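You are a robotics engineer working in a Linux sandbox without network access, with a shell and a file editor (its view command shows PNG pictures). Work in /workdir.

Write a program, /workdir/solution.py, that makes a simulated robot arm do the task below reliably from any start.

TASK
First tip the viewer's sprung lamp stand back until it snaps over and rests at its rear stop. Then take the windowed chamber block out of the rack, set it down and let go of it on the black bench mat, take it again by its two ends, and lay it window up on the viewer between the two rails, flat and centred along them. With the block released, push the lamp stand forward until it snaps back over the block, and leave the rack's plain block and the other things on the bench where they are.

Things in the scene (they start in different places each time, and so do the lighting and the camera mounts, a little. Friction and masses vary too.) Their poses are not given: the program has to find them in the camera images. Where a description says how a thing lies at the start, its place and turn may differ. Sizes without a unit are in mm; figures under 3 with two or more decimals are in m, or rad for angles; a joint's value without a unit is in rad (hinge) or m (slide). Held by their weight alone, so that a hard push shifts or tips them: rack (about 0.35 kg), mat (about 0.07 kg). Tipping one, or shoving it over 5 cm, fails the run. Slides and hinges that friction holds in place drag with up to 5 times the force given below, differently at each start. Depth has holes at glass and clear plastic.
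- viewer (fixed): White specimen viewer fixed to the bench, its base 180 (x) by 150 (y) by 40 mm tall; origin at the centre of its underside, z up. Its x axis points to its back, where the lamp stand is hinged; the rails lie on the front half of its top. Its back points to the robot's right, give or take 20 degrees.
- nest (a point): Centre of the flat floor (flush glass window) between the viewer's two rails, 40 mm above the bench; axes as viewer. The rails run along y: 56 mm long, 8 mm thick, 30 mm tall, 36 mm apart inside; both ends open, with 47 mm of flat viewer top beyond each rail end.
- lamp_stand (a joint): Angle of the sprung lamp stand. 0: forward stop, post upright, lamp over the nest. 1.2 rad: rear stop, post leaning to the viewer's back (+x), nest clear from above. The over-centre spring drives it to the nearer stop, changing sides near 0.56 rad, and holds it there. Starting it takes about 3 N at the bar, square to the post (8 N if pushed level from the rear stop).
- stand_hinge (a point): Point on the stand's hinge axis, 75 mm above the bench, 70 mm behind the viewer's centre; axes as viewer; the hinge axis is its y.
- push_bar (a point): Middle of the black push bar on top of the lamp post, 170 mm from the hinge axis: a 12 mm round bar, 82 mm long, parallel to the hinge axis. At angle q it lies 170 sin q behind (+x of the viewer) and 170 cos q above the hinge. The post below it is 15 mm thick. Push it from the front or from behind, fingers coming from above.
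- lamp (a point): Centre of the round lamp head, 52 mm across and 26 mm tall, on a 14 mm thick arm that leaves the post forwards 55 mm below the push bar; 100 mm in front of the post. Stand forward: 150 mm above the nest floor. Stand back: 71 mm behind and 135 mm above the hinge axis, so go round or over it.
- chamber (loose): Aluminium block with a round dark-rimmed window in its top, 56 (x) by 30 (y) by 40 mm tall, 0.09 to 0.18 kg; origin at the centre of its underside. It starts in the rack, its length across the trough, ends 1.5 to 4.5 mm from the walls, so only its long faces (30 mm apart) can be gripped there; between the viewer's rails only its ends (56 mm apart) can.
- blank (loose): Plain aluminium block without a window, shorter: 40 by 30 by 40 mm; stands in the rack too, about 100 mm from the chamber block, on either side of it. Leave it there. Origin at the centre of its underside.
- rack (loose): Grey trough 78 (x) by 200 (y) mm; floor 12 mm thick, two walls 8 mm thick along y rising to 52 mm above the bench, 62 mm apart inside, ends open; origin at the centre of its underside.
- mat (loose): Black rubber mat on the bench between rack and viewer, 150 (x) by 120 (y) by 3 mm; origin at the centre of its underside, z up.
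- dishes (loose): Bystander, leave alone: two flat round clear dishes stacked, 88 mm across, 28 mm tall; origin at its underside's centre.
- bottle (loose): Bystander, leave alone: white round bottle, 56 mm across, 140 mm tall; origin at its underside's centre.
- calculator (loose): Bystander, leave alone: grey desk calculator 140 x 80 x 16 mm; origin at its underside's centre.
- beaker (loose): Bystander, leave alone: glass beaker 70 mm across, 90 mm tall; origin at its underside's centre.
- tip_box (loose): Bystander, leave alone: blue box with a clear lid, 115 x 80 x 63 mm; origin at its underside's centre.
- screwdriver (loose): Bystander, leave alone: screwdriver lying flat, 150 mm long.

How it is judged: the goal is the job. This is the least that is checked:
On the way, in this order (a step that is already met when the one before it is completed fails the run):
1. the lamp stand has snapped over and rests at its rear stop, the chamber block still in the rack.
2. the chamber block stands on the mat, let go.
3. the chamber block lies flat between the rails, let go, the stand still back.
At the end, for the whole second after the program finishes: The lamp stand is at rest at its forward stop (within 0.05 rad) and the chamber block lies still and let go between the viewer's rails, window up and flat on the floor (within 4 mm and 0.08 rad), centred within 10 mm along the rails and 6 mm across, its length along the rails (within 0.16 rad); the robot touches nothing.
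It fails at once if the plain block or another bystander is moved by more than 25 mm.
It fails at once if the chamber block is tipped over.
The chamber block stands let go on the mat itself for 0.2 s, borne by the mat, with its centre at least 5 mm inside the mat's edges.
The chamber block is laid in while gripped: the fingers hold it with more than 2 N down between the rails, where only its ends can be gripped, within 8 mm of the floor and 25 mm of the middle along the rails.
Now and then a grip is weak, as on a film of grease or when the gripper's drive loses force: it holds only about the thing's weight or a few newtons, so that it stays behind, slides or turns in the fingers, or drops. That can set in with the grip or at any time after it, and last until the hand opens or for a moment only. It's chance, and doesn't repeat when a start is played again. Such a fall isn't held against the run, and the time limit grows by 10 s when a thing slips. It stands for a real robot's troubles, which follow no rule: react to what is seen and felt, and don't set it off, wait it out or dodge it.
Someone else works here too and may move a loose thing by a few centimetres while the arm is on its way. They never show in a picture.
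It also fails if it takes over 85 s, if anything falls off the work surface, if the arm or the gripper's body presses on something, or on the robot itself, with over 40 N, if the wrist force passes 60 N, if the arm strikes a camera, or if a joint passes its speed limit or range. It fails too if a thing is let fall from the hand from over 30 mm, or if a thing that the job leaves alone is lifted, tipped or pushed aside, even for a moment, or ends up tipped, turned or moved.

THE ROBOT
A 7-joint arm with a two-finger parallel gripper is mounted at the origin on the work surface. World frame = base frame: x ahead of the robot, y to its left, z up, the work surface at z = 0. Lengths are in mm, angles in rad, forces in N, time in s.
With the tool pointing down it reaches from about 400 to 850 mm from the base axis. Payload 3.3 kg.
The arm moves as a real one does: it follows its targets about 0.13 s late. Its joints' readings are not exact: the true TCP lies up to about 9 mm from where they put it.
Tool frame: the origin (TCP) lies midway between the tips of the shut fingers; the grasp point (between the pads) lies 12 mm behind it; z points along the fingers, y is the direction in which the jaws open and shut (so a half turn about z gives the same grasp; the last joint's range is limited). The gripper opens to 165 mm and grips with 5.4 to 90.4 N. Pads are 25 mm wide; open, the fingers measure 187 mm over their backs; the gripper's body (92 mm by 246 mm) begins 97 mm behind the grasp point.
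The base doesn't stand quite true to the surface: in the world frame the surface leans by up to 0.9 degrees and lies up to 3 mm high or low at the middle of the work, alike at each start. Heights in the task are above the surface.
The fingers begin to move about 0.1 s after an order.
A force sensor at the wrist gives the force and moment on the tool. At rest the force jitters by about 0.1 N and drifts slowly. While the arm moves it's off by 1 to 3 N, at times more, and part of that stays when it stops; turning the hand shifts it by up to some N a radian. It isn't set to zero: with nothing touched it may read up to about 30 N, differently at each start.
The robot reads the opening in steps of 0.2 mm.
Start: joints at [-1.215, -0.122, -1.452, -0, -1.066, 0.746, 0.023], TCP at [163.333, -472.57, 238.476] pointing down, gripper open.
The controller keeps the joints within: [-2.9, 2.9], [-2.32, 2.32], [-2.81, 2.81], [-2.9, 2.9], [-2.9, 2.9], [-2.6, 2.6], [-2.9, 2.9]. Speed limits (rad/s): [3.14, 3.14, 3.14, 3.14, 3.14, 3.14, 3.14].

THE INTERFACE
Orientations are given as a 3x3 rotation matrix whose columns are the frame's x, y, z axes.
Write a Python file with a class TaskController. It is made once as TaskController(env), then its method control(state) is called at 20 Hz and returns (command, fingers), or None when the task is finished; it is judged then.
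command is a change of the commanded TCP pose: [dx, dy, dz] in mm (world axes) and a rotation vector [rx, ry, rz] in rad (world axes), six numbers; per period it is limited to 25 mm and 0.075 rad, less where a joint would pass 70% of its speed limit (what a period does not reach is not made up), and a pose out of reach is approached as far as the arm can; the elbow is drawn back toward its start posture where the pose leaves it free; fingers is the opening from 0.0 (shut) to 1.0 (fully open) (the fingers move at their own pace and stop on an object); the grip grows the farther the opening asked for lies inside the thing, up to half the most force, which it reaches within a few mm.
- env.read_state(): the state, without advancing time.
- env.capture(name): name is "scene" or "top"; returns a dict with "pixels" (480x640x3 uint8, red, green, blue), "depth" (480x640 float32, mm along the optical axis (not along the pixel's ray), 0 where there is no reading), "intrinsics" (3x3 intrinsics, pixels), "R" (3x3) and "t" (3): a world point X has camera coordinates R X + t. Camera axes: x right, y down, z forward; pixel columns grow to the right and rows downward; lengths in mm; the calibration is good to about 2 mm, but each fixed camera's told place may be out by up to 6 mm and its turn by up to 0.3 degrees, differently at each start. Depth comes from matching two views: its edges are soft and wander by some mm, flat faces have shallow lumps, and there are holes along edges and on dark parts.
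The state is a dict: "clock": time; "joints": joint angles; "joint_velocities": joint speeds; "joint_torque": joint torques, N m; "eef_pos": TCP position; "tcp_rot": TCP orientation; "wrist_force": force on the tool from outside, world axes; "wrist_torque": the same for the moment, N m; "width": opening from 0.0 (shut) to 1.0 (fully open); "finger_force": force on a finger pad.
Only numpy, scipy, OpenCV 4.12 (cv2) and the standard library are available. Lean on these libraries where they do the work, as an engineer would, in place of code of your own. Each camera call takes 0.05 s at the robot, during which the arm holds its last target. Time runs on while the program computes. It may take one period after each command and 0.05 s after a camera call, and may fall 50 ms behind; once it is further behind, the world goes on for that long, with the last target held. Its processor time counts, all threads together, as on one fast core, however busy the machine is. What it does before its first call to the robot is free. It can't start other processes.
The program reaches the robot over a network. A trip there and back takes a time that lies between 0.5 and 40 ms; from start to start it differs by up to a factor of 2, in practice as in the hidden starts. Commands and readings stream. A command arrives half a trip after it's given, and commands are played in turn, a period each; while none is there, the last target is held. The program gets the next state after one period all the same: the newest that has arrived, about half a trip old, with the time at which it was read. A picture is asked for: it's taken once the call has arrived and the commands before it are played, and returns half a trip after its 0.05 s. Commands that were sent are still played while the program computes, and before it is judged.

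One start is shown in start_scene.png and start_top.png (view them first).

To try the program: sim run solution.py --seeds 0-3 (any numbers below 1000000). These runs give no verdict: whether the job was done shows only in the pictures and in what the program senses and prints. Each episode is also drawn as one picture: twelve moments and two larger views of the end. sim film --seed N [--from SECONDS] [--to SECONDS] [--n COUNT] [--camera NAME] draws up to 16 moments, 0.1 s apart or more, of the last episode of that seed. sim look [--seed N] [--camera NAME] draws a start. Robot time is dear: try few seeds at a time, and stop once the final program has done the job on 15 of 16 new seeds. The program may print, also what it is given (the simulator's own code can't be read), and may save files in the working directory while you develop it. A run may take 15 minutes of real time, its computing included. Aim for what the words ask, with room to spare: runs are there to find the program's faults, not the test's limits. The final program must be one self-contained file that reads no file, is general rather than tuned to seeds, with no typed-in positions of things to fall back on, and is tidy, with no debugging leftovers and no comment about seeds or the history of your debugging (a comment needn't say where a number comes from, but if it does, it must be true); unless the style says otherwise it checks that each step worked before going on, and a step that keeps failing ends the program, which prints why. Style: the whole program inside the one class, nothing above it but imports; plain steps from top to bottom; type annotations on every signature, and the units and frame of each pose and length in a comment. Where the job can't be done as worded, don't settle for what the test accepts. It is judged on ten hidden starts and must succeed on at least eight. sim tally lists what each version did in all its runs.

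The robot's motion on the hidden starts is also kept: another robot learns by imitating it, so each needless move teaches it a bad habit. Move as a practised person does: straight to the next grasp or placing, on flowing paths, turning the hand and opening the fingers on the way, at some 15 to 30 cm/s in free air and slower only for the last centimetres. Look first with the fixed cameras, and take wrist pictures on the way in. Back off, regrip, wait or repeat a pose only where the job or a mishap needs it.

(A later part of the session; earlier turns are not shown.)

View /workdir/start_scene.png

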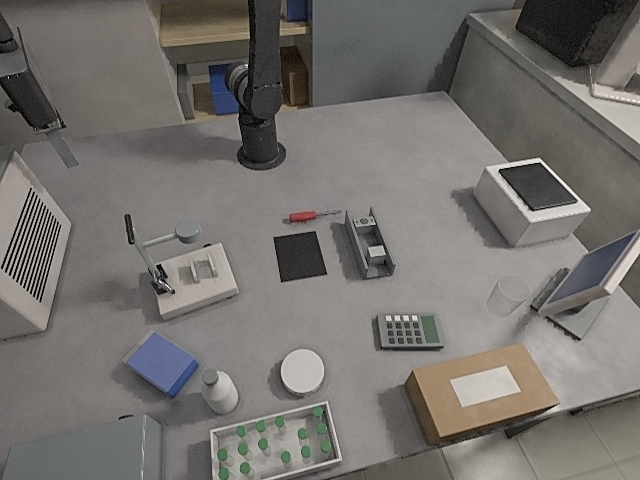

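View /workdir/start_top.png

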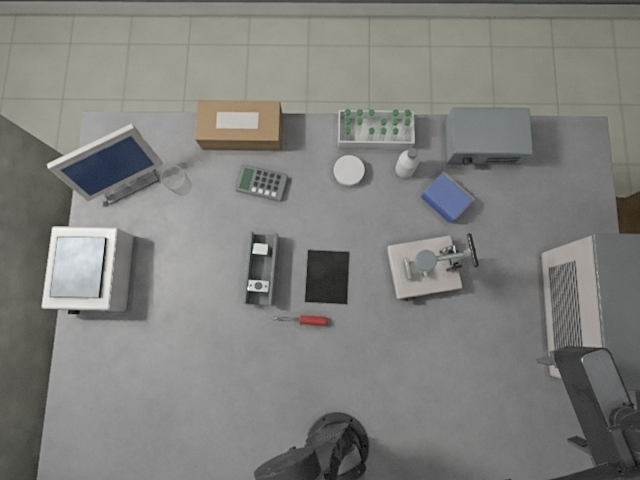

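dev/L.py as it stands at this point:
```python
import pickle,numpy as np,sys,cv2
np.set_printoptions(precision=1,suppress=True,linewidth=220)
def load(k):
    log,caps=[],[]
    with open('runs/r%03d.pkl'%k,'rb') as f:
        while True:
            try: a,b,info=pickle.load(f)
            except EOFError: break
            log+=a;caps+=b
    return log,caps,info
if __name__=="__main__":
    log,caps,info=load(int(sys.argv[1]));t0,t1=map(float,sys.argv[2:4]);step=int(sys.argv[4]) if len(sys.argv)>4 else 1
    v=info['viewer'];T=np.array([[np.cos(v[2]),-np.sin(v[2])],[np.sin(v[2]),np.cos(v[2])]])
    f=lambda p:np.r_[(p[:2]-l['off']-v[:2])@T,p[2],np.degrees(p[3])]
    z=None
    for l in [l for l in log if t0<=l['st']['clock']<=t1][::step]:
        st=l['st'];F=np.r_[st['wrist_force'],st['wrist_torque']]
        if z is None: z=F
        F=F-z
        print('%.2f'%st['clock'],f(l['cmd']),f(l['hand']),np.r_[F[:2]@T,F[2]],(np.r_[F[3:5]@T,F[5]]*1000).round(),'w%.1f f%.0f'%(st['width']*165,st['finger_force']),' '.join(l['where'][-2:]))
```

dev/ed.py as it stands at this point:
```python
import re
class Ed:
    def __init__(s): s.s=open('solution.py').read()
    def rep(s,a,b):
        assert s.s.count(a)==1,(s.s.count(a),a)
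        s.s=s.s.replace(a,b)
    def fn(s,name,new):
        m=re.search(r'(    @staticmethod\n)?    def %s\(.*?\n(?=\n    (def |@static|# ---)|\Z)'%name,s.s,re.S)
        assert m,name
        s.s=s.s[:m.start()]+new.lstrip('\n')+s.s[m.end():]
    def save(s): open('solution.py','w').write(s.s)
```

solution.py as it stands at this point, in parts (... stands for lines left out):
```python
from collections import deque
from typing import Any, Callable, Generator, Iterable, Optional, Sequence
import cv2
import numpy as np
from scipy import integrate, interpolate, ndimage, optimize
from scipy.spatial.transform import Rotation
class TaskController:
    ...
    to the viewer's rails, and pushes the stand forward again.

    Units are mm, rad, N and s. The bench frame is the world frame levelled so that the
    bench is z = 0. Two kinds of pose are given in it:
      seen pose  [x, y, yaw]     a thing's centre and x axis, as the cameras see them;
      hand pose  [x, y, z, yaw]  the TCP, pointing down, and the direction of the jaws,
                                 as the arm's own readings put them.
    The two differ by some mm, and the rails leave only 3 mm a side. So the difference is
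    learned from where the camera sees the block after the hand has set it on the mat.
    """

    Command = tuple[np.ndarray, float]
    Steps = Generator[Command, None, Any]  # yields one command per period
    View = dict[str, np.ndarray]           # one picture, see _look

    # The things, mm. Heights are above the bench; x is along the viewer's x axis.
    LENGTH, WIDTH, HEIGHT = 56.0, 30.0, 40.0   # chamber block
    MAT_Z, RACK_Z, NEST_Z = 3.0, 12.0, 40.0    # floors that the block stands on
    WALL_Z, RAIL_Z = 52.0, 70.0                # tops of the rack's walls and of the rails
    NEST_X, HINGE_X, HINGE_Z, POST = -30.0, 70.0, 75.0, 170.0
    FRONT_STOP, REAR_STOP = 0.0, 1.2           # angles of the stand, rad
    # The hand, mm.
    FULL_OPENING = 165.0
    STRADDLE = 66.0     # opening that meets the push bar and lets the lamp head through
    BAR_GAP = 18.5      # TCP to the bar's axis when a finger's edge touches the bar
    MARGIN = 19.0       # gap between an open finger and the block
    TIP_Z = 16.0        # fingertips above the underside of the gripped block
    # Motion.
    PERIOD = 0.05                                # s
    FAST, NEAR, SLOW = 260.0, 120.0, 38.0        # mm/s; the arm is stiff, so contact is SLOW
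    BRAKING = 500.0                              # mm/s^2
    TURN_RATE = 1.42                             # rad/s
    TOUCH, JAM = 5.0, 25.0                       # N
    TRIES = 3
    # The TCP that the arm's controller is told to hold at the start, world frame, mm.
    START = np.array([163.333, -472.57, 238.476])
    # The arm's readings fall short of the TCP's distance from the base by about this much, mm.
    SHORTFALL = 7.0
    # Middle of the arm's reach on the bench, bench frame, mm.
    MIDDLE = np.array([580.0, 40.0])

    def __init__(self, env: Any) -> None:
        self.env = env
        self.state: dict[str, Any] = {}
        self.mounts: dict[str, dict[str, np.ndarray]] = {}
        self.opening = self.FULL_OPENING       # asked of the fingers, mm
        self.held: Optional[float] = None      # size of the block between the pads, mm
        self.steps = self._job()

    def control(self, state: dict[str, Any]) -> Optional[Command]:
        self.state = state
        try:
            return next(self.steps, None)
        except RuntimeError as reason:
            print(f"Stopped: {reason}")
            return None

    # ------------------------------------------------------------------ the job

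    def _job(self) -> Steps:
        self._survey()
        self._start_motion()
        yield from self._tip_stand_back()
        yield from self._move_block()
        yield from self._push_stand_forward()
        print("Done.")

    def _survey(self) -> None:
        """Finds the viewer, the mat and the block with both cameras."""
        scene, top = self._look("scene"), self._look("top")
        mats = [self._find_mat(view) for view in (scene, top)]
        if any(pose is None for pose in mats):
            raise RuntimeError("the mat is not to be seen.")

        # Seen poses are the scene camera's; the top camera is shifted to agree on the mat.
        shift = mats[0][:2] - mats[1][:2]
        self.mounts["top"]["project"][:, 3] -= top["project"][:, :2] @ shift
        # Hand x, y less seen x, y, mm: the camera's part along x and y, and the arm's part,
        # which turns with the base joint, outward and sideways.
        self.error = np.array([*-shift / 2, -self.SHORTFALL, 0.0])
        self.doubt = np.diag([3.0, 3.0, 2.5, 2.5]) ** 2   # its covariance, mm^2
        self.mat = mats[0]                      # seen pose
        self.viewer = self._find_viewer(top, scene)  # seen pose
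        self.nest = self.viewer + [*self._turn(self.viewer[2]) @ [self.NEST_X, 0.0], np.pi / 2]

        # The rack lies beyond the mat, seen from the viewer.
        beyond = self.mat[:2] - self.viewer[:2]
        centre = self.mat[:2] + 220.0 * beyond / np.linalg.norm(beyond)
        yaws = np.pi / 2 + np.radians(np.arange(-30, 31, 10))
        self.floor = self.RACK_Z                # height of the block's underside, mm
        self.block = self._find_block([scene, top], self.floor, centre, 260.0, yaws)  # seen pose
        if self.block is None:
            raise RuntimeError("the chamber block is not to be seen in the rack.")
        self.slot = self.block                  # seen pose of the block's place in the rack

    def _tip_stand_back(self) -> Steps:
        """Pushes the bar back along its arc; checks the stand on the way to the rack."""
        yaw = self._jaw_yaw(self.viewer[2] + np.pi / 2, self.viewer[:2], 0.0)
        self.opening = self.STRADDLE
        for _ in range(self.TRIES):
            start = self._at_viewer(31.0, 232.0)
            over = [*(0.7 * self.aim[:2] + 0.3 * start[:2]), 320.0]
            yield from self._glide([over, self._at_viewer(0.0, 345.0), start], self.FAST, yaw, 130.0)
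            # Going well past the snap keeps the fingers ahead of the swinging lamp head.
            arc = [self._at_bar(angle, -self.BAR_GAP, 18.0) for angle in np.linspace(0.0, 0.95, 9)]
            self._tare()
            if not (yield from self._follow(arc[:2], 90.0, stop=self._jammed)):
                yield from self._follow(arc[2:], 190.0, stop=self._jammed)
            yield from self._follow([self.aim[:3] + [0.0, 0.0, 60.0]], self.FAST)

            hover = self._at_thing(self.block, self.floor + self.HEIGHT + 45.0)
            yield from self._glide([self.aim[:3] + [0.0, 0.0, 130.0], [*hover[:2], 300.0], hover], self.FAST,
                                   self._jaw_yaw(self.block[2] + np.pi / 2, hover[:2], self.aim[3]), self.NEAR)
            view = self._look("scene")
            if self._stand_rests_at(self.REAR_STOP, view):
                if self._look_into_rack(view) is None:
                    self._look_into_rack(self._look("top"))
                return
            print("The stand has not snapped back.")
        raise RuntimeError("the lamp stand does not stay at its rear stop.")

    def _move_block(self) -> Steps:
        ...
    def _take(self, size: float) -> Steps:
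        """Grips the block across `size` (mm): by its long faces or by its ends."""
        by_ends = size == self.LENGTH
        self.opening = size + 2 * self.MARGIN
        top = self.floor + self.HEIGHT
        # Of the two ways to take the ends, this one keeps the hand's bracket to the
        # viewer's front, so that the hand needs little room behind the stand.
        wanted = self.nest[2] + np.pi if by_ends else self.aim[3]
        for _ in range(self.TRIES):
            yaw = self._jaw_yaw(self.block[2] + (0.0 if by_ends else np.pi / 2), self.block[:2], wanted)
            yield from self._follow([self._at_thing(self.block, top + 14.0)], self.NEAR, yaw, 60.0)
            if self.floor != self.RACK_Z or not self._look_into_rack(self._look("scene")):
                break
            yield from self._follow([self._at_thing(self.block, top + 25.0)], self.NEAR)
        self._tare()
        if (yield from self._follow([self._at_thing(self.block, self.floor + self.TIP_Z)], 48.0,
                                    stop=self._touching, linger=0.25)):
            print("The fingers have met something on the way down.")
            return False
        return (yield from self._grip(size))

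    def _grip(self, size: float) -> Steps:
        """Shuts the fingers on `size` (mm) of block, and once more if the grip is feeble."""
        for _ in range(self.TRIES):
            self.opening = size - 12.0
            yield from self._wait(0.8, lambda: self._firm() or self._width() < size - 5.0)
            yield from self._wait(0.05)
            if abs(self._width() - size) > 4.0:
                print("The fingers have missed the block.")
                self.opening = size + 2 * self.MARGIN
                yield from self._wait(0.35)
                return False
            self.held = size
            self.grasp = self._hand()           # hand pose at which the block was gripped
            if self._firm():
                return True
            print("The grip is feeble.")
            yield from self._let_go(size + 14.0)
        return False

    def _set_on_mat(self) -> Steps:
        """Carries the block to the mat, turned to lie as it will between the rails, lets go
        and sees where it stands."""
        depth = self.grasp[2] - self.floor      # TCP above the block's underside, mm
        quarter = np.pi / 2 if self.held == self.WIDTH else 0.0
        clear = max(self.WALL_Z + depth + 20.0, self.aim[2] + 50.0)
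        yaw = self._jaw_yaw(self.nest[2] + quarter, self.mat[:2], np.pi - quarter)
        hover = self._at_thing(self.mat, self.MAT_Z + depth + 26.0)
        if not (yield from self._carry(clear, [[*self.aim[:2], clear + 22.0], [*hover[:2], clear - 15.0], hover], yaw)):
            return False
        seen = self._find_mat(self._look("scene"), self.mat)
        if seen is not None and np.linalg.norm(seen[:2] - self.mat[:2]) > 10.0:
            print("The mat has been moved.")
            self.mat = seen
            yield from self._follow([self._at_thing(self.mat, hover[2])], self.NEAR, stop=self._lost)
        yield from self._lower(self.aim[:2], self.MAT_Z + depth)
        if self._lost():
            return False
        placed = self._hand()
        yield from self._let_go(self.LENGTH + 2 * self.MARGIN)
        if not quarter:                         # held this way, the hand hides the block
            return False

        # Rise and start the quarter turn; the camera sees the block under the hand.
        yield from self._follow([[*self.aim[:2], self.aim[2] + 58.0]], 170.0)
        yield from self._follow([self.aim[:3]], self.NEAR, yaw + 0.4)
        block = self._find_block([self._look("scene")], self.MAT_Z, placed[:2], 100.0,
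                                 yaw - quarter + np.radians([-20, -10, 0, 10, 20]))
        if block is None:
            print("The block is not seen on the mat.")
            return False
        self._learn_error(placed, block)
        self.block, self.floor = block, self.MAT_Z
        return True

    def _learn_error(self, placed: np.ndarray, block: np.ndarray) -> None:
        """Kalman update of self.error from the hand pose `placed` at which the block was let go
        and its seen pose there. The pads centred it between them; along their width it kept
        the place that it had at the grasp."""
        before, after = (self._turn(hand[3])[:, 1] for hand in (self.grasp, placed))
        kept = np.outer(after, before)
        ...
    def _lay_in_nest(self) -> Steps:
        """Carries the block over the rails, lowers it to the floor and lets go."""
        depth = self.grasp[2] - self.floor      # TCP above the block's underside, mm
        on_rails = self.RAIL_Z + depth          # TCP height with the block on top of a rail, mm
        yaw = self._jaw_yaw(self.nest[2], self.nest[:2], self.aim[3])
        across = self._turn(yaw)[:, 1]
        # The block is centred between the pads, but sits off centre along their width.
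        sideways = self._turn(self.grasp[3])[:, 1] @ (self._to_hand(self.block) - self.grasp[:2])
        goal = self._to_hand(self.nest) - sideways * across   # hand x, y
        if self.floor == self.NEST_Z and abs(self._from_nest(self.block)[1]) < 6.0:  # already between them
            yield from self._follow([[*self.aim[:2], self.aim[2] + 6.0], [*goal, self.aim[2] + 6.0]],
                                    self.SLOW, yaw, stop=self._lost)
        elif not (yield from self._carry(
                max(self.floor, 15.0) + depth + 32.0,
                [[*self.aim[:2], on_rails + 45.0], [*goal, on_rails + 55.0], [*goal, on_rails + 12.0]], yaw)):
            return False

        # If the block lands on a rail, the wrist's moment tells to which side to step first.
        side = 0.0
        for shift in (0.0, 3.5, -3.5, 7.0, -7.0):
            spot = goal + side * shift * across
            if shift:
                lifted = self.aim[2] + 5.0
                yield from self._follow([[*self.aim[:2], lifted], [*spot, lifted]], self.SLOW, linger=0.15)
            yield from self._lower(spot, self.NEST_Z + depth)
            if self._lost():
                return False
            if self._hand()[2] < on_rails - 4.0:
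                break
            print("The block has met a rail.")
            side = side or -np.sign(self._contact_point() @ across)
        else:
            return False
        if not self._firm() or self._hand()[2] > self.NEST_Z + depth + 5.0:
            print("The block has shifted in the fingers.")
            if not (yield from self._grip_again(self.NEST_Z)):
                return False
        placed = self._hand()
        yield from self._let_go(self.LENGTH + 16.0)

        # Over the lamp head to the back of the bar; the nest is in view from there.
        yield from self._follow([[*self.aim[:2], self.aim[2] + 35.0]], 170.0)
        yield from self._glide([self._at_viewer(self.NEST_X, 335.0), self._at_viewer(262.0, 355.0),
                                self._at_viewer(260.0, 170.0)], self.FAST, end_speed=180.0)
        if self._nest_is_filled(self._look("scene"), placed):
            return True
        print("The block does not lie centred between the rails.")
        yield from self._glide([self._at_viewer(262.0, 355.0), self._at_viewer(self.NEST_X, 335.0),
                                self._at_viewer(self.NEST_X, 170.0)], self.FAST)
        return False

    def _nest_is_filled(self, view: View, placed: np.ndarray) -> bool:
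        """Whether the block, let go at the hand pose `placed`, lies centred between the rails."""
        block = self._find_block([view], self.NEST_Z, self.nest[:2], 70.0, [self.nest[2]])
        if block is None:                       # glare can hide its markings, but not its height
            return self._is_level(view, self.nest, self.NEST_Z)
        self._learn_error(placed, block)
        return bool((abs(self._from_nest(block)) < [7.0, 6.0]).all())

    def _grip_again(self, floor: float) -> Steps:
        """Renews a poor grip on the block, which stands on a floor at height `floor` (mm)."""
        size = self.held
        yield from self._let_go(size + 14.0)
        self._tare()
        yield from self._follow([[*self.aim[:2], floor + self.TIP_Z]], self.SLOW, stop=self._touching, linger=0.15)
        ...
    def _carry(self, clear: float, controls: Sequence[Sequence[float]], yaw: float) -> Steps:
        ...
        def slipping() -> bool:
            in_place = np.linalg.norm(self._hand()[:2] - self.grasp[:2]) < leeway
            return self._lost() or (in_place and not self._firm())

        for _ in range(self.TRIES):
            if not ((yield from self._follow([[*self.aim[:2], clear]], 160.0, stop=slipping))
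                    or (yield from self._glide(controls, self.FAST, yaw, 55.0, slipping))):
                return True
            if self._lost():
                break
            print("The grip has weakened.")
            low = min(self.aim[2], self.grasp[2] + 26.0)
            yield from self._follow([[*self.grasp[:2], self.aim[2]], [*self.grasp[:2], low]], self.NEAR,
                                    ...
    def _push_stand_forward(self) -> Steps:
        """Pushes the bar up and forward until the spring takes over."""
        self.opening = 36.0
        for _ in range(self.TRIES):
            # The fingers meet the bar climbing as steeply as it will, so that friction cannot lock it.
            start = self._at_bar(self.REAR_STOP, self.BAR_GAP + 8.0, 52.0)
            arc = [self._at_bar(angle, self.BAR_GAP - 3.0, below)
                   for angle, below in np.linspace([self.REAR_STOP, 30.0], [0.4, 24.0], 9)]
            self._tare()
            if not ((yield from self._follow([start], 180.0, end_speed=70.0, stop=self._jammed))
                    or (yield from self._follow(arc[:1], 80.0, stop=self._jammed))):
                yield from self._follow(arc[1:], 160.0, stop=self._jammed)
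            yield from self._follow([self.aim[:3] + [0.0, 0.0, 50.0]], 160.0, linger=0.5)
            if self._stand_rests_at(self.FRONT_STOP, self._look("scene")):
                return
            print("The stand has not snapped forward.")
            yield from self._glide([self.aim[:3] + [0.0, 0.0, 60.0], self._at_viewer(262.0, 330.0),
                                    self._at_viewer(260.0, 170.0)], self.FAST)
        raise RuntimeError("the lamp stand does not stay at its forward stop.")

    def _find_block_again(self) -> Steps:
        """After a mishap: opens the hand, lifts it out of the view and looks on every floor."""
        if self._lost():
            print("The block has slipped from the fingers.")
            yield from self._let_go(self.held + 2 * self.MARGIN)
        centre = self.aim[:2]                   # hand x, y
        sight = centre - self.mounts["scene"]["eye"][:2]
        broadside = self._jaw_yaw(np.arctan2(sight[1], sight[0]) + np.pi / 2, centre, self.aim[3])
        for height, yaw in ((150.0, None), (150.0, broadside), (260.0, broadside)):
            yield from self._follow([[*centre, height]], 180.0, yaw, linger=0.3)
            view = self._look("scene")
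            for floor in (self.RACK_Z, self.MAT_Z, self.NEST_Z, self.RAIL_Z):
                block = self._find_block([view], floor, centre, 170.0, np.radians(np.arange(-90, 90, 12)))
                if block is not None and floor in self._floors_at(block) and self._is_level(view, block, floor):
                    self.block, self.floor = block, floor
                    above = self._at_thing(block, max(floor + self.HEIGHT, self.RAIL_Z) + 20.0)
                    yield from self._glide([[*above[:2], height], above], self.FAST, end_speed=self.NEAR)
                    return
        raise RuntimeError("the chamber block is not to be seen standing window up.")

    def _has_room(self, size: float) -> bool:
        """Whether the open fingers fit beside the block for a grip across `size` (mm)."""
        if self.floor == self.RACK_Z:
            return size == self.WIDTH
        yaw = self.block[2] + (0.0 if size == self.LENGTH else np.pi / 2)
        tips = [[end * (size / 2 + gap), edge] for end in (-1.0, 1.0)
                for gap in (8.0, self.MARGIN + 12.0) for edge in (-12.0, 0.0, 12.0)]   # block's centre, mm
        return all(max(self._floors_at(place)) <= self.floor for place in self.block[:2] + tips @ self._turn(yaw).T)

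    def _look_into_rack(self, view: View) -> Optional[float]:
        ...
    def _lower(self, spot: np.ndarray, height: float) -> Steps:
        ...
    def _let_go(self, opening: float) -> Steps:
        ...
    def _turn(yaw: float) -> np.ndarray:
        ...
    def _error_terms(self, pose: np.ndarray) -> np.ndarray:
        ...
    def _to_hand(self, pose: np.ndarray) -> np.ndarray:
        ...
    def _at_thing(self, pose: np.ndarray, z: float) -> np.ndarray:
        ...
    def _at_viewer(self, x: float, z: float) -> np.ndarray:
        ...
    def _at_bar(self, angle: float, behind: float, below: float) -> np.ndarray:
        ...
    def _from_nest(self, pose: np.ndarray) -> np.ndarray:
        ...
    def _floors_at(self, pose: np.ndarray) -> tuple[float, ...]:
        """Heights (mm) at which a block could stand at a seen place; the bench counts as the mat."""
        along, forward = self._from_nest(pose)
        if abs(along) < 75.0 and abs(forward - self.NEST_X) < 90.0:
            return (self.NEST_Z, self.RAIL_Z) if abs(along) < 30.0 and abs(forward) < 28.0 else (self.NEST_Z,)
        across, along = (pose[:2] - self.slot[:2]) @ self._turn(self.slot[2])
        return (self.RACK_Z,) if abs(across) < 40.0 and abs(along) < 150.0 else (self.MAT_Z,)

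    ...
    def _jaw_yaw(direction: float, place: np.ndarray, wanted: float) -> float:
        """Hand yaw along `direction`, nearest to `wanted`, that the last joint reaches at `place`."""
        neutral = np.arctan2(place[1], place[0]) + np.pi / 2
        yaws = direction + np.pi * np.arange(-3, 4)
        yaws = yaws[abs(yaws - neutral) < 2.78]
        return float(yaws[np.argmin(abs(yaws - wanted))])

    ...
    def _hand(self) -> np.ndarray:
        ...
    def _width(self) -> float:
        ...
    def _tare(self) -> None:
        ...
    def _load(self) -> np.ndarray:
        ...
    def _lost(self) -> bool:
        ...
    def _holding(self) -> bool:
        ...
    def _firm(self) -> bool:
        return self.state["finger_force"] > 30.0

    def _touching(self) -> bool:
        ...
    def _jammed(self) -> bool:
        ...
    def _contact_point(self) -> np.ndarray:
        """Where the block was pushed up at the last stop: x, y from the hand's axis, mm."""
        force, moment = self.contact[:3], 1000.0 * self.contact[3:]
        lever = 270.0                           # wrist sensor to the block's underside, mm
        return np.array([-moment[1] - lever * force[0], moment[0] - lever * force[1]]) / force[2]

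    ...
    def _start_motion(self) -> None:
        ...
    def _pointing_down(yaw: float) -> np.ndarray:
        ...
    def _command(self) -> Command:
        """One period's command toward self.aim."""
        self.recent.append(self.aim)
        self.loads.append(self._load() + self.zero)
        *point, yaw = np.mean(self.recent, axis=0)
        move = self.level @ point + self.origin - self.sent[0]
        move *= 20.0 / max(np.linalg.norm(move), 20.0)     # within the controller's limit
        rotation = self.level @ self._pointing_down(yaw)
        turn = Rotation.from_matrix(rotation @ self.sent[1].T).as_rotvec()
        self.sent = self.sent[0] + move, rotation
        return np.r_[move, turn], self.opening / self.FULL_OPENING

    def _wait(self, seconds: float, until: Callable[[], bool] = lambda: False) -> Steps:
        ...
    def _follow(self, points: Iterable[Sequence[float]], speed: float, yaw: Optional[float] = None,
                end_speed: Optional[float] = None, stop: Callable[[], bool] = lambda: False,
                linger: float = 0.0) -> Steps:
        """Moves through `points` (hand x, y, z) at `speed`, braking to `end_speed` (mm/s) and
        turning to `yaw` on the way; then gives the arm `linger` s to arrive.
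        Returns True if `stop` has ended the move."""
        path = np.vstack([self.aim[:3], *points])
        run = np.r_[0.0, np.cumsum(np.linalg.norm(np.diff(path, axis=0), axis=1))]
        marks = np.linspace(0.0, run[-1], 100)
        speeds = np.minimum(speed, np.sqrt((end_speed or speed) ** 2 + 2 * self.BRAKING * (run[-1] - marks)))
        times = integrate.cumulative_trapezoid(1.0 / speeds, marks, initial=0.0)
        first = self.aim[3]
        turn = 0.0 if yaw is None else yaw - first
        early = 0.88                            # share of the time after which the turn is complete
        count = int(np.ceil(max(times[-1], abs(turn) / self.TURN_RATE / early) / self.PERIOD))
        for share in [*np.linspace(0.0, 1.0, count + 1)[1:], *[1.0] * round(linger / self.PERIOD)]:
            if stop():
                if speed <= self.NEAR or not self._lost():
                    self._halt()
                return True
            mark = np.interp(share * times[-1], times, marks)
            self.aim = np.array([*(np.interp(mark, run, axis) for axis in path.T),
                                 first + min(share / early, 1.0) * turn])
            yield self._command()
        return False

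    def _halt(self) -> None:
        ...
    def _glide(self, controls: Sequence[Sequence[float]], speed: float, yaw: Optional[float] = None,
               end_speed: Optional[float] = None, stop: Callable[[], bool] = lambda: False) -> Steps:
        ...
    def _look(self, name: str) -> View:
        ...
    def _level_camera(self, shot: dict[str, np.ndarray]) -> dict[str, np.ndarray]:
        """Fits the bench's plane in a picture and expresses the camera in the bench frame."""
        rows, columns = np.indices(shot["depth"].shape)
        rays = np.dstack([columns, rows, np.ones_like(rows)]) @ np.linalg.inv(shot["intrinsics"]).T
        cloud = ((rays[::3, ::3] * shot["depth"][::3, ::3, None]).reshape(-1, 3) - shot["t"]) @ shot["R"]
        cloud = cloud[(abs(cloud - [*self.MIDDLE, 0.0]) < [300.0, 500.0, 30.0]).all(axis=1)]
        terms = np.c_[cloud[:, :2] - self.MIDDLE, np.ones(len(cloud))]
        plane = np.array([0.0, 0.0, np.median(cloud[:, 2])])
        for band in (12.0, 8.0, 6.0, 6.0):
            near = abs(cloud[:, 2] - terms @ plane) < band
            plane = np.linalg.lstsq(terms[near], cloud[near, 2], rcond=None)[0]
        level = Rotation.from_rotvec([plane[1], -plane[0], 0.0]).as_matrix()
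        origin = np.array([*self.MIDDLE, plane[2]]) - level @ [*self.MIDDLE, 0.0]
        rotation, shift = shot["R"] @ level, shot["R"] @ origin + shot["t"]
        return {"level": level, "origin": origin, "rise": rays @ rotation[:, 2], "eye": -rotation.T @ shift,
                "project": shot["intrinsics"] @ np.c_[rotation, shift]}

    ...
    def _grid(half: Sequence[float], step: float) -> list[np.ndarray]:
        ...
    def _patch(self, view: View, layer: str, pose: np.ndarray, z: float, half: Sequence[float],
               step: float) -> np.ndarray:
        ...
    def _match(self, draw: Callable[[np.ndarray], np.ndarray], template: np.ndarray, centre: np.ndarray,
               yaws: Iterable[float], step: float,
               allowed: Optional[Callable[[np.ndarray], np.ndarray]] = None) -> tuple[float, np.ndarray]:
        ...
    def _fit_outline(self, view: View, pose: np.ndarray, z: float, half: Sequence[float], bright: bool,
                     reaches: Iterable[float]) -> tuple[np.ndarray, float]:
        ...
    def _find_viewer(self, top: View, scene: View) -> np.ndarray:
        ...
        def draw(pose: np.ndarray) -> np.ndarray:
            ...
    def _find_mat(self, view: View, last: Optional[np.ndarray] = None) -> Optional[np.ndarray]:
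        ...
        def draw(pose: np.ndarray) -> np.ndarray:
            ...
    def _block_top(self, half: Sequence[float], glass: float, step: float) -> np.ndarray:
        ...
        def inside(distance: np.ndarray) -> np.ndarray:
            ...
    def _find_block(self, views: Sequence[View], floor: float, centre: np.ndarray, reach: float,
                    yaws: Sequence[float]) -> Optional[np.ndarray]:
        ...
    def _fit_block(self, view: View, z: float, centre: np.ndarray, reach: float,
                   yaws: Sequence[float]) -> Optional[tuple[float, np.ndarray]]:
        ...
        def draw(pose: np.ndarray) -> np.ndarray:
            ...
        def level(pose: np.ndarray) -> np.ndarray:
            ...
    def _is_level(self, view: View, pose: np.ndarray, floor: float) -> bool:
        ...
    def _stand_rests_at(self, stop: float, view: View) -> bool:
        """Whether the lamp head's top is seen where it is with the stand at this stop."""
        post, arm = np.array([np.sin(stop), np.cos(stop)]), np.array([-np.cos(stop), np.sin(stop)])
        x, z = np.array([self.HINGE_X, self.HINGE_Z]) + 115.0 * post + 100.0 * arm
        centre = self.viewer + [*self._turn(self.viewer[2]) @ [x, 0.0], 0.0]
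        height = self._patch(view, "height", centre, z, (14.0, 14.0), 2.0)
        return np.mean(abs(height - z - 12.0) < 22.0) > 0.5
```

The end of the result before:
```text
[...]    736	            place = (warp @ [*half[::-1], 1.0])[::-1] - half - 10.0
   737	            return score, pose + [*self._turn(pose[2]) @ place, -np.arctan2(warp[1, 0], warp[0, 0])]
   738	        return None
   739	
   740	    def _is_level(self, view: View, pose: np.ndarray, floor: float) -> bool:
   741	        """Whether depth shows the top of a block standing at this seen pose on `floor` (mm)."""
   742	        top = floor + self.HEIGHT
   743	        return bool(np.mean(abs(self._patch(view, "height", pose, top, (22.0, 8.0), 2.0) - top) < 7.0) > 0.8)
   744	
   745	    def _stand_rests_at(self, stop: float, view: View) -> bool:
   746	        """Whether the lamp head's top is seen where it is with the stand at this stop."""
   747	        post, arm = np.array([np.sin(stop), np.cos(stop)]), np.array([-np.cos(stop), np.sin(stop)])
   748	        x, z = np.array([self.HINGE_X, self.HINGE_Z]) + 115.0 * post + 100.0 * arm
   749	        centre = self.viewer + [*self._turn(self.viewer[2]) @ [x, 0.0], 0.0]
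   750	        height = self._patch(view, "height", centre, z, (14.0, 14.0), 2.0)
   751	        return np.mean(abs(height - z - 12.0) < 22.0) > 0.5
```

```bash
cd /workdir; cat > dev/nz.py <<'E'
import sys,os;sys.path[:0]=['dev','.']
from L import *
for k in range(int(sys.argv[1]),len(os.listdir('runs'))):
    log,caps,info=load(k);F=np.array([l['st']['wrist_force'] for l in log]);out=[]
    key=[l['where'][-2] if len(l['where'])>1 else '' for l in log]
    i=0
    while i<len(log):
        j=i
        while j<len(log) and key[j]==key[i]: j+=1
        if j-i>12 and (key[i].startswith('_lower') or (key[i].startswith('_take') and key[min(j,len(key)-1)].startswith('_grip'))):
            z=np.median(F[i-5:i],0);out.append('%s %.1f'%(key[i][:6],(F[i:j-2,2]-z[2]).max())+(' hit %.0f,%.0f'%tuple(F[j-1:j+1,2]-z[2]) if 'lower' in key[i] else ''))
        i=j
    print(k,*out,sep=' | ')
E
python3 dev/nz.py 4
```

```text
4 | _take: 0.1 | _take: 0.9 | _lower 0.1 hit -0,16 | _take: 0.1 | _lower 0.2 hit -1,21
5 | _take: 0.2 | _lower 0.3 hit -0,14 | _take: 0.4 | _lower 0.4 hit -0,13
6 | _take: 1.1 | _lower -0.3 hit -0,13 | _take: 0.6 | _lower 0.6 hit 0,18
7 | _take: 0.9 | _lower 0.3 hit -1,10 | _take: 1.1 | _lower 1.0 hit 0,12
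8 | _take: 0.4 | _lower -0.4 hit -1,13 | _take: 0.8 | _lower 0.5 hit 0,20
9 | _take: 1.0 | _lower 0.4 hit -0,11 | _take: 0.8 | _lower 0.6 hit 5,8
10 | _take: 1.1 | _lower 0.0 hit -0,17 | _take: 0.2 | _lower 0.5 hit -0,18
11 | _take: 1.3 | _lower 0.3 hit -0,13 | _take: 0.8 | _lower 0.4 hit -0,13
12 | _take: 1.0 | _lower 0.8 hit 1,13 | _take: 0.7 | _lower 0.5 hit -0,18
13 | _take: 0.8 | _lower 0.6 hit -0,11 | _take: 0.6
14 | _take: 0.9
15 | _take: 0.3 | _lower 0.4 hit -0,12 | _take: 0.3 | _lower -3.4 hit -4,17
16 | _take: 0.9 | _lower 0.7 hit 0,12 | _take: 1.0 | _lower 1.5 hit 1,19
17 | _take: 0.8 | _lower 0.7 hit -0,10 | _take: 0.6 | _lower 0.4 hit -0,12
18 | _take: 0.8 | _lower 2.0 hit 2,22 | _take: 0.8 | _lower 0.1 hit -0,18
19 | _take: 0.2 | _take: 0.7 | _lower 0.7 hit 1,14 | _take: 0.7 | _take: 0.5 | _lower 2.2 hit 2,12
```

```bash
cd /workdir; python3 - <<'E'
import sys,re;sys.path.insert(0,'dev')
from ed import Ed
e=Ed()
e.rep('''    The two differ by some mm, and''','''    A "place" is the x, y of a seen pose. Paths are lists of hand x, y, z.
    The two kinds differ by some mm, and''')
e.rep("The two kinds differ by some mm, and the rails leave only 3 mm a side. So the difference is\n    learned from where the camera sees the block after the hand has set it on the mat.",
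      "The two kinds differ by some mm, and the rails leave only 3 mm a side. So the difference\n    is learned from where the camera sees the block after the hand has set it on the mat.")
e.rep("Command = tuple[np.ndarray, float]\n","Command = tuple[np.ndarray, float]     # change of the TCP pose (world frame, mm and rad), opening\n")
e.rep("    NEST_X, HINGE_X, HINGE_Z, POST = -30.0, 70.0, 75.0, 170.0\n","""    NEST_X, HINGE_X = -30.0, 70.0              # from the viewer's centre
    HINGE_Z, POST = 75.0, 170.0                # the hinge's height; hinge to push bar
""")
e.rep("TOUCH, JAM = 5.0, 25.0                       # N","TOUCH, JAM, FIRM = 6.0, 25.0, 30.0           # N: at the wrist, at the wrist, on a pad")
e.rep('["finger_force"] > 30.0','["finger_force"] > self.FIRM')
e.rep("# Middle of the arm's reach on the bench, bench frame, mm.","# Middle of the part of the bench that is searched, bench frame, mm.")
e.fn('__init__','''
    def __init__(self, env: Any) -> None:
        self.env = env
        self.state: dict[str, Any] = {}
        self.mounts: dict[str, dict[str, np.ndarray]] = {}   # per camera, see _level_camera
        self.viewer: np.ndarray                # seen pose
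        self.nest: np.ndarray                  # seen pose, its x axis along the rails
        self.mat: np.ndarray                   # seen pose
        self.slot: np.ndarray                  # seen pose of the block's place in the rack
        self.block: np.ndarray                 # seen pose at which the block last stood
        self.floor = self.RACK_Z               # height of its underside there, mm
        self.grasp: np.ndarray                 # hand pose at which it was last gripped
        self.held: Optional[float] = None      # its size between the pads, mm
        self.opening = self.FULL_OPENING       # asked of the fingers, mm
        # Hand x, y less seen x, y, mm: the camera's part along x and y, then the arm's part,
        # which turns with the base joint, outward and sideways. With its covariance, mm^2.
        self.error = np.array([0.0, 0.0, -self.SHORTFALL, 0.0])
        self.doubt = np.diag([3.0, 3.0, 2.5, 2.5]) ** 2
        self.steps = self._job()
''')
e.fn('_survey','''
    def _survey(self) -> None:
        """Finds the mat, the viewer and the block with both cameras."""
        scene, top = self._look("scene"), self._look("top")
        self.mat, mat_from_top = self._find_mat(scene), self._find_mat(top)   # seen poses
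        if self.mat is None or mat_from_top is None:
            raise RuntimeError("the mat is not to be seen.")

        # Seen poses are the scene camera's. The top camera is shifted to agree on the mat,
        # and the truth is first taken to lie midway between the two.
        shift = self.mat[:2] - mat_from_top[:2]              # bench frame, mm
        self.mounts["top"]["project"][:, 3] -= top["project"][:, :2] @ shift
        self.error[:2] = -shift / 2

        self.viewer = self._find_viewer(top, scene)
        self.nest = self.viewer + [*self._turn(self.viewer[2]) @ [self.NEST_X, 0.0], np.pi / 2]

        # The rack lies beyond the mat, seen from the viewer.
        beyond = self.mat[:2] - self.viewer[:2]              # bench frame, mm
        centre = self.mat[:2] + 220.0 * beyond / np.linalg.norm(beyond)   # seen place
        yaws = np.pi / 2 + np.radians(np.arange(-40, 41, 10))
        self.block = self.slot = self._find_block([scene, top], self.RACK_Z, centre, 260.0, yaws)
        if self.block is None:
            raise RuntimeError("the chamber block is not to be seen in the rack.")
''')
e.rep("start = self._at_viewer(31.0, 232.0)\n","start = self._at_viewer(31.0, 232.0)             # hand x, y, z in front of the bar\n")
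e.rep("start[:2]), 320.0]\n","start[:2]), 320.0]   # hand x, y, z\n")
e.rep("self.floor + self.HEIGHT + 45.0)\n            yield","self.floor + self.HEIGHT + 45.0)   # hand x, y, z\n            yield")
e.rep("        top = self.floor + self.HEIGHT\n        # Of","        top = self.floor + self.HEIGHT          # height of the block's top, mm\n        # Of")
e.rep('''and once more if the grip is feeble."""''','''and afresh if the grip is feeble."""''')
e.rep('''lambda: self._firm() or self._width() < size - 5.0)
            yield from self._wait(0.05)''','''lambda: self._width() < size + 1.5)
            yield from self._wait(0.1)''')
e.rep("self.grasp = self._hand()           # hand pose at which the block was gripped","self.grasp = self._hand()")
e.rep("if self.held == self.WIDTH else 0.0\n","if self.held == self.WIDTH else 0.0   # jaws to the block's length, rad\n")
e.rep("self.aim[2] + 50.0)\n","self.aim[2] + 50.0)   # TCP height, mm\n")
e.rep('''self.MAT_Z + depth + 26.0)
        if not (yield from self._carry(clear, [[*self.aim[:2], clear + 22.0], [*hover[:2], clear - 15.0], hover], yaw)):
''','''self.MAT_Z + depth + 26.0)   # hand x, y, z
        path = [[*self.aim[:2], clear + 22.0], [*hover[:2], clear - 15.0], hover]
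        if not (yield from self._carry(clear, path, yaw)):
''')
e.rep('''        placed = self._hand()
        yield from self._let_go(self.LENGTH + 2''','''        placed = self._hand()                   # hand pose
        yield from self._let_go(self.LENGTH + 2''')
e.rep('''        placed = self._hand()
        yield from self._let_go(self.LENGTH + 16''','''        placed = self._hand()                   # hand pose
        yield from self._let_go(self.LENGTH + 16''')
e.rep("        across = self._turn(yaw)[:, 1]\n        # The block is centred between the pads, but sits off centre along their width.","        across = self._turn(yaw)[:, 1]          # unit vector across the rails, bench frame\n        # The block is centred between the pads, but off centre along their width by this, mm.")
e.rep("spot = goal + side * shift * across\n","spot = goal + side * shift * across   # hand x, y\n")
e.rep("lifted = self.aim[2] + 5.0\n","lifted = self.aim[2] + 5.0        # TCP height, mm\n")
e.rep("side = side or -np.sign(self._contact_point() @ across)","side = side or (-1.0 if self._contact_point() @ across > 0.0 else 1.0)")
e.rep("low = min(self.aim[2], self.grasp[2] + 26.0)\n","low = min(self.aim[2], self.grasp[2] + 26.0)     # TCP height, mm\n")
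e.rep("self.BAR_GAP + 8.0, 52.0)\n","self.BAR_GAP + 8.0, 52.0)   # hand x, y, z\n")
e.rep('''                    self.block, self.floor = block, floor
                    above = self._at_thing(block, max(floor + self.HEIGHT, self.RAIL_Z) + 20.0)
''','''                    self.block, self.floor = block, floor
                    above = self._at_thing(block, max(floor + self.HEIGHT, self.RAIL_Z) + 20.0)   # hand x, y, z
''')
e.rep("        sight = centre - self.mounts[\"scene\"][\"eye\"][:2]\n","        sight = centre - self.mounts[\"scene\"][\"eye\"][:2]   # bench frame, mm\n")
e.rep("# block's centre, mm","# along, across the jaws, mm")
e.rep("abs(across) < 40.0 and","abs(across) < 48.0 and")
e.rep("# wrist sensor to the block's underside, mm","# wrist sensor to the block's underside, roughly, mm")
e.rep("self.level @ point + self.origin - self.sent[0]\n","self.level @ point + self.origin - self.sent[0]   # world frame, mm\n")
e.rep("        path = np.vstack([self.aim[:3], *points])\n        run = np.r_[0.0, np.cumsum(np.linalg.norm(np.diff(path, axis=0), axis=1))]\n","        path = np.vstack([self.aim[:3], *points])\n        run = np.r_[0.0, np.cumsum(np.linalg.norm(np.diff(path, axis=0), axis=1))]   # along it, mm\n")
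e.rep("                if speed <= self.NEAR or not self._lost():\n","                if speed <= self.NEAR or not self._lost():   # a fast, empty hand may run out\n")
e.rep('''        """Fits the bench's plane in a picture and expresses the camera in the bench frame."""''','''        """Fits the bench's plane in a picture. Returns the bench frame's rotation and origin in the
        world frame (level, origin) and, in the bench frame, the camera's place (eye, mm), its
        projection matrix and each pixel's change of height per mm of depth (rise)."""''')
e.rep("        x, z = np.array([self.HINGE_X, self.HINGE_Z]) + 115.0 * post + 100.0 * arm\n","        x, z = np.array([self.HINGE_X, self.HINGE_Z]) + 115.0 * post + 100.0 * arm   # viewer's frame, mm\n")
e.rep("return np.mean(abs(height - z - 12.0) < 22.0) > 0.5","return bool(np.mean(abs(height - z - 12.0) < 22.0) > 0.5)")
e.rep('''        """Hand yaw along `direction`, nearest to `wanted`, that the last joint reaches at `place`."""''','''        """Hand yaw along `direction`, nearest to `wanted` (rad, bench frame), that the last
        joint reaches at `place`."""''')
# order: the job's steps first, then their helpers
def cut(name):
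    m=re.search(r'    def %s\(.*?\n\n(?=    (def |@static|# ---))'%name,e.s,re.S);t=m.group(0);e.s=e.s.replace(t,'');return t
hand=''.join(map(cut,['_grip','_grip_again','_carry','_lower','_let_go']))
chk=''.join(map(cut,['_look_into_rack','_nest_is_filled','_learn_error','_has_room']))
bar='    # '+'-'*66+' '
e.rep(bar+'places\n',bar+'handling the block\n\n'+hand+bar+'keeping track of the block\n\n'+chk+bar+'places\n')
e.save()
E
awk 'length>120{print FILENAME": "FNR": "length}' solution.py; python3 -m pyflakes solution.py 2>/dev/null; grep -n "def \|# ---" solution.py | head -30; sim run solution.py --seeds 100-103
```

```text
55:    def __init__(self, env: Any) -> None:
74:    def control(self, state: dict[str, Any]) -> Optional[Command]:
82:    # ------------------------------------------------------------------ the job
84:    def _job(self) -> Steps:
92:    def _survey(self) -> None:
116:    def _tip_stand_back(self) -> Steps:
142:    def _move_block(self) -> Steps:
159:    def _take(self, size: float) -> Steps:
180:    def _set_on_mat(self) -> Steps:
216:    def _lay_in_nest(self) -> Steps:
267:    def _push_stand_forward(self) -> Steps:
287:    def _find_block_again(self) -> Steps:
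307:    # ------------------------------------------------------------------ handling the block
309:    def _grip(self, size: float) -> Steps:
328:    def _grip_again(self, floor: float) -> Steps:
336:    def _carry(self, clear: float, controls: Sequence[Sequence[float]], yaw: float) -> Steps:
342:        def slipping() -> bool:
362:    def _lower(self, spot: np.ndarray, height: float) -> Steps:
368:    def _let_go(self, opening: float) -> Steps:
373:    # ------------------------------------------------------------------ keeping track of the block
375:    def _look_into_rack(self, view: View) -> Optional[float]:
388:    def _nest_is_filled(self, view: View, placed: np.ndarray) -> bool:
396:    def _learn_error(self, placed: np.ndarray, block: np.ndarray) -> None:
409:    def _has_room(self, size: float) -> bool:
418:    # ------------------------------------------------------------------ places
421:    def _turn(yaw: float) -> np.ndarray:
424:    def _error_terms(self, pose: np.ndarray) -> np.ndarray:
428:    def _to_hand(self, pose: np.ndarray) -> np.ndarray:
432:    def _at_thing(self, pose: np.ndarray, z: float) -> np.ndarray:
436:    def _at_viewer(self, x: float, z: float) -> np.ndarray:
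seed 100: ran (24.77 s, 0.06 s of it while the program computed)
  peaks (forces smoothed over 0.04 s; joint_speed as a share of its limit): {'wrist_N': 16.81, 'joint_speed': 0.46}
  printed:
    The grip has weakened.
    Done.
seed 101: ran (24.19 s, 0.07 s of it while the program computed)
  peaks (forces smoothed over 0.04 s; joint_speed as a share of its limit): {'wrist_N': 20.26, 'joint_speed': 0.54}
  printed:
    Done.
seed 102: ran (23.92 s, 0.05 s of it while the program computed)
  peaks (forces smoothed over 0.04 s; joint_speed as a share of its limit): {'wrist_N': 16.99, 'joint_speed': 0.56}; upsets: ['mat was moved 26 mm at 6.3 s']
  printed:
    The mat has been moved.
    Done.
seed 103: ran (23.5 s, 0.07 s of it while the program computed)
  peaks (forces smoothed over 0.04 s; joint_speed as a share of its limit): {'wrist_N': 20.12, 'joint_speed': 0.55}; upsets: ['mat was moved 18 mm at 5.3 s']
  printed:
    The mat has been moved.
    Done.
seed 100 drawn, picture: /workdir/pics/film_33_100.png
seed 101 drawn, picture: /workdir/pics/film_33_101.png
seed 102 drawn, picture: /workdir/pics/film_33_102.png
seed 103 drawn, picture: /workdir/pics/film_33_103.png
4 run
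```

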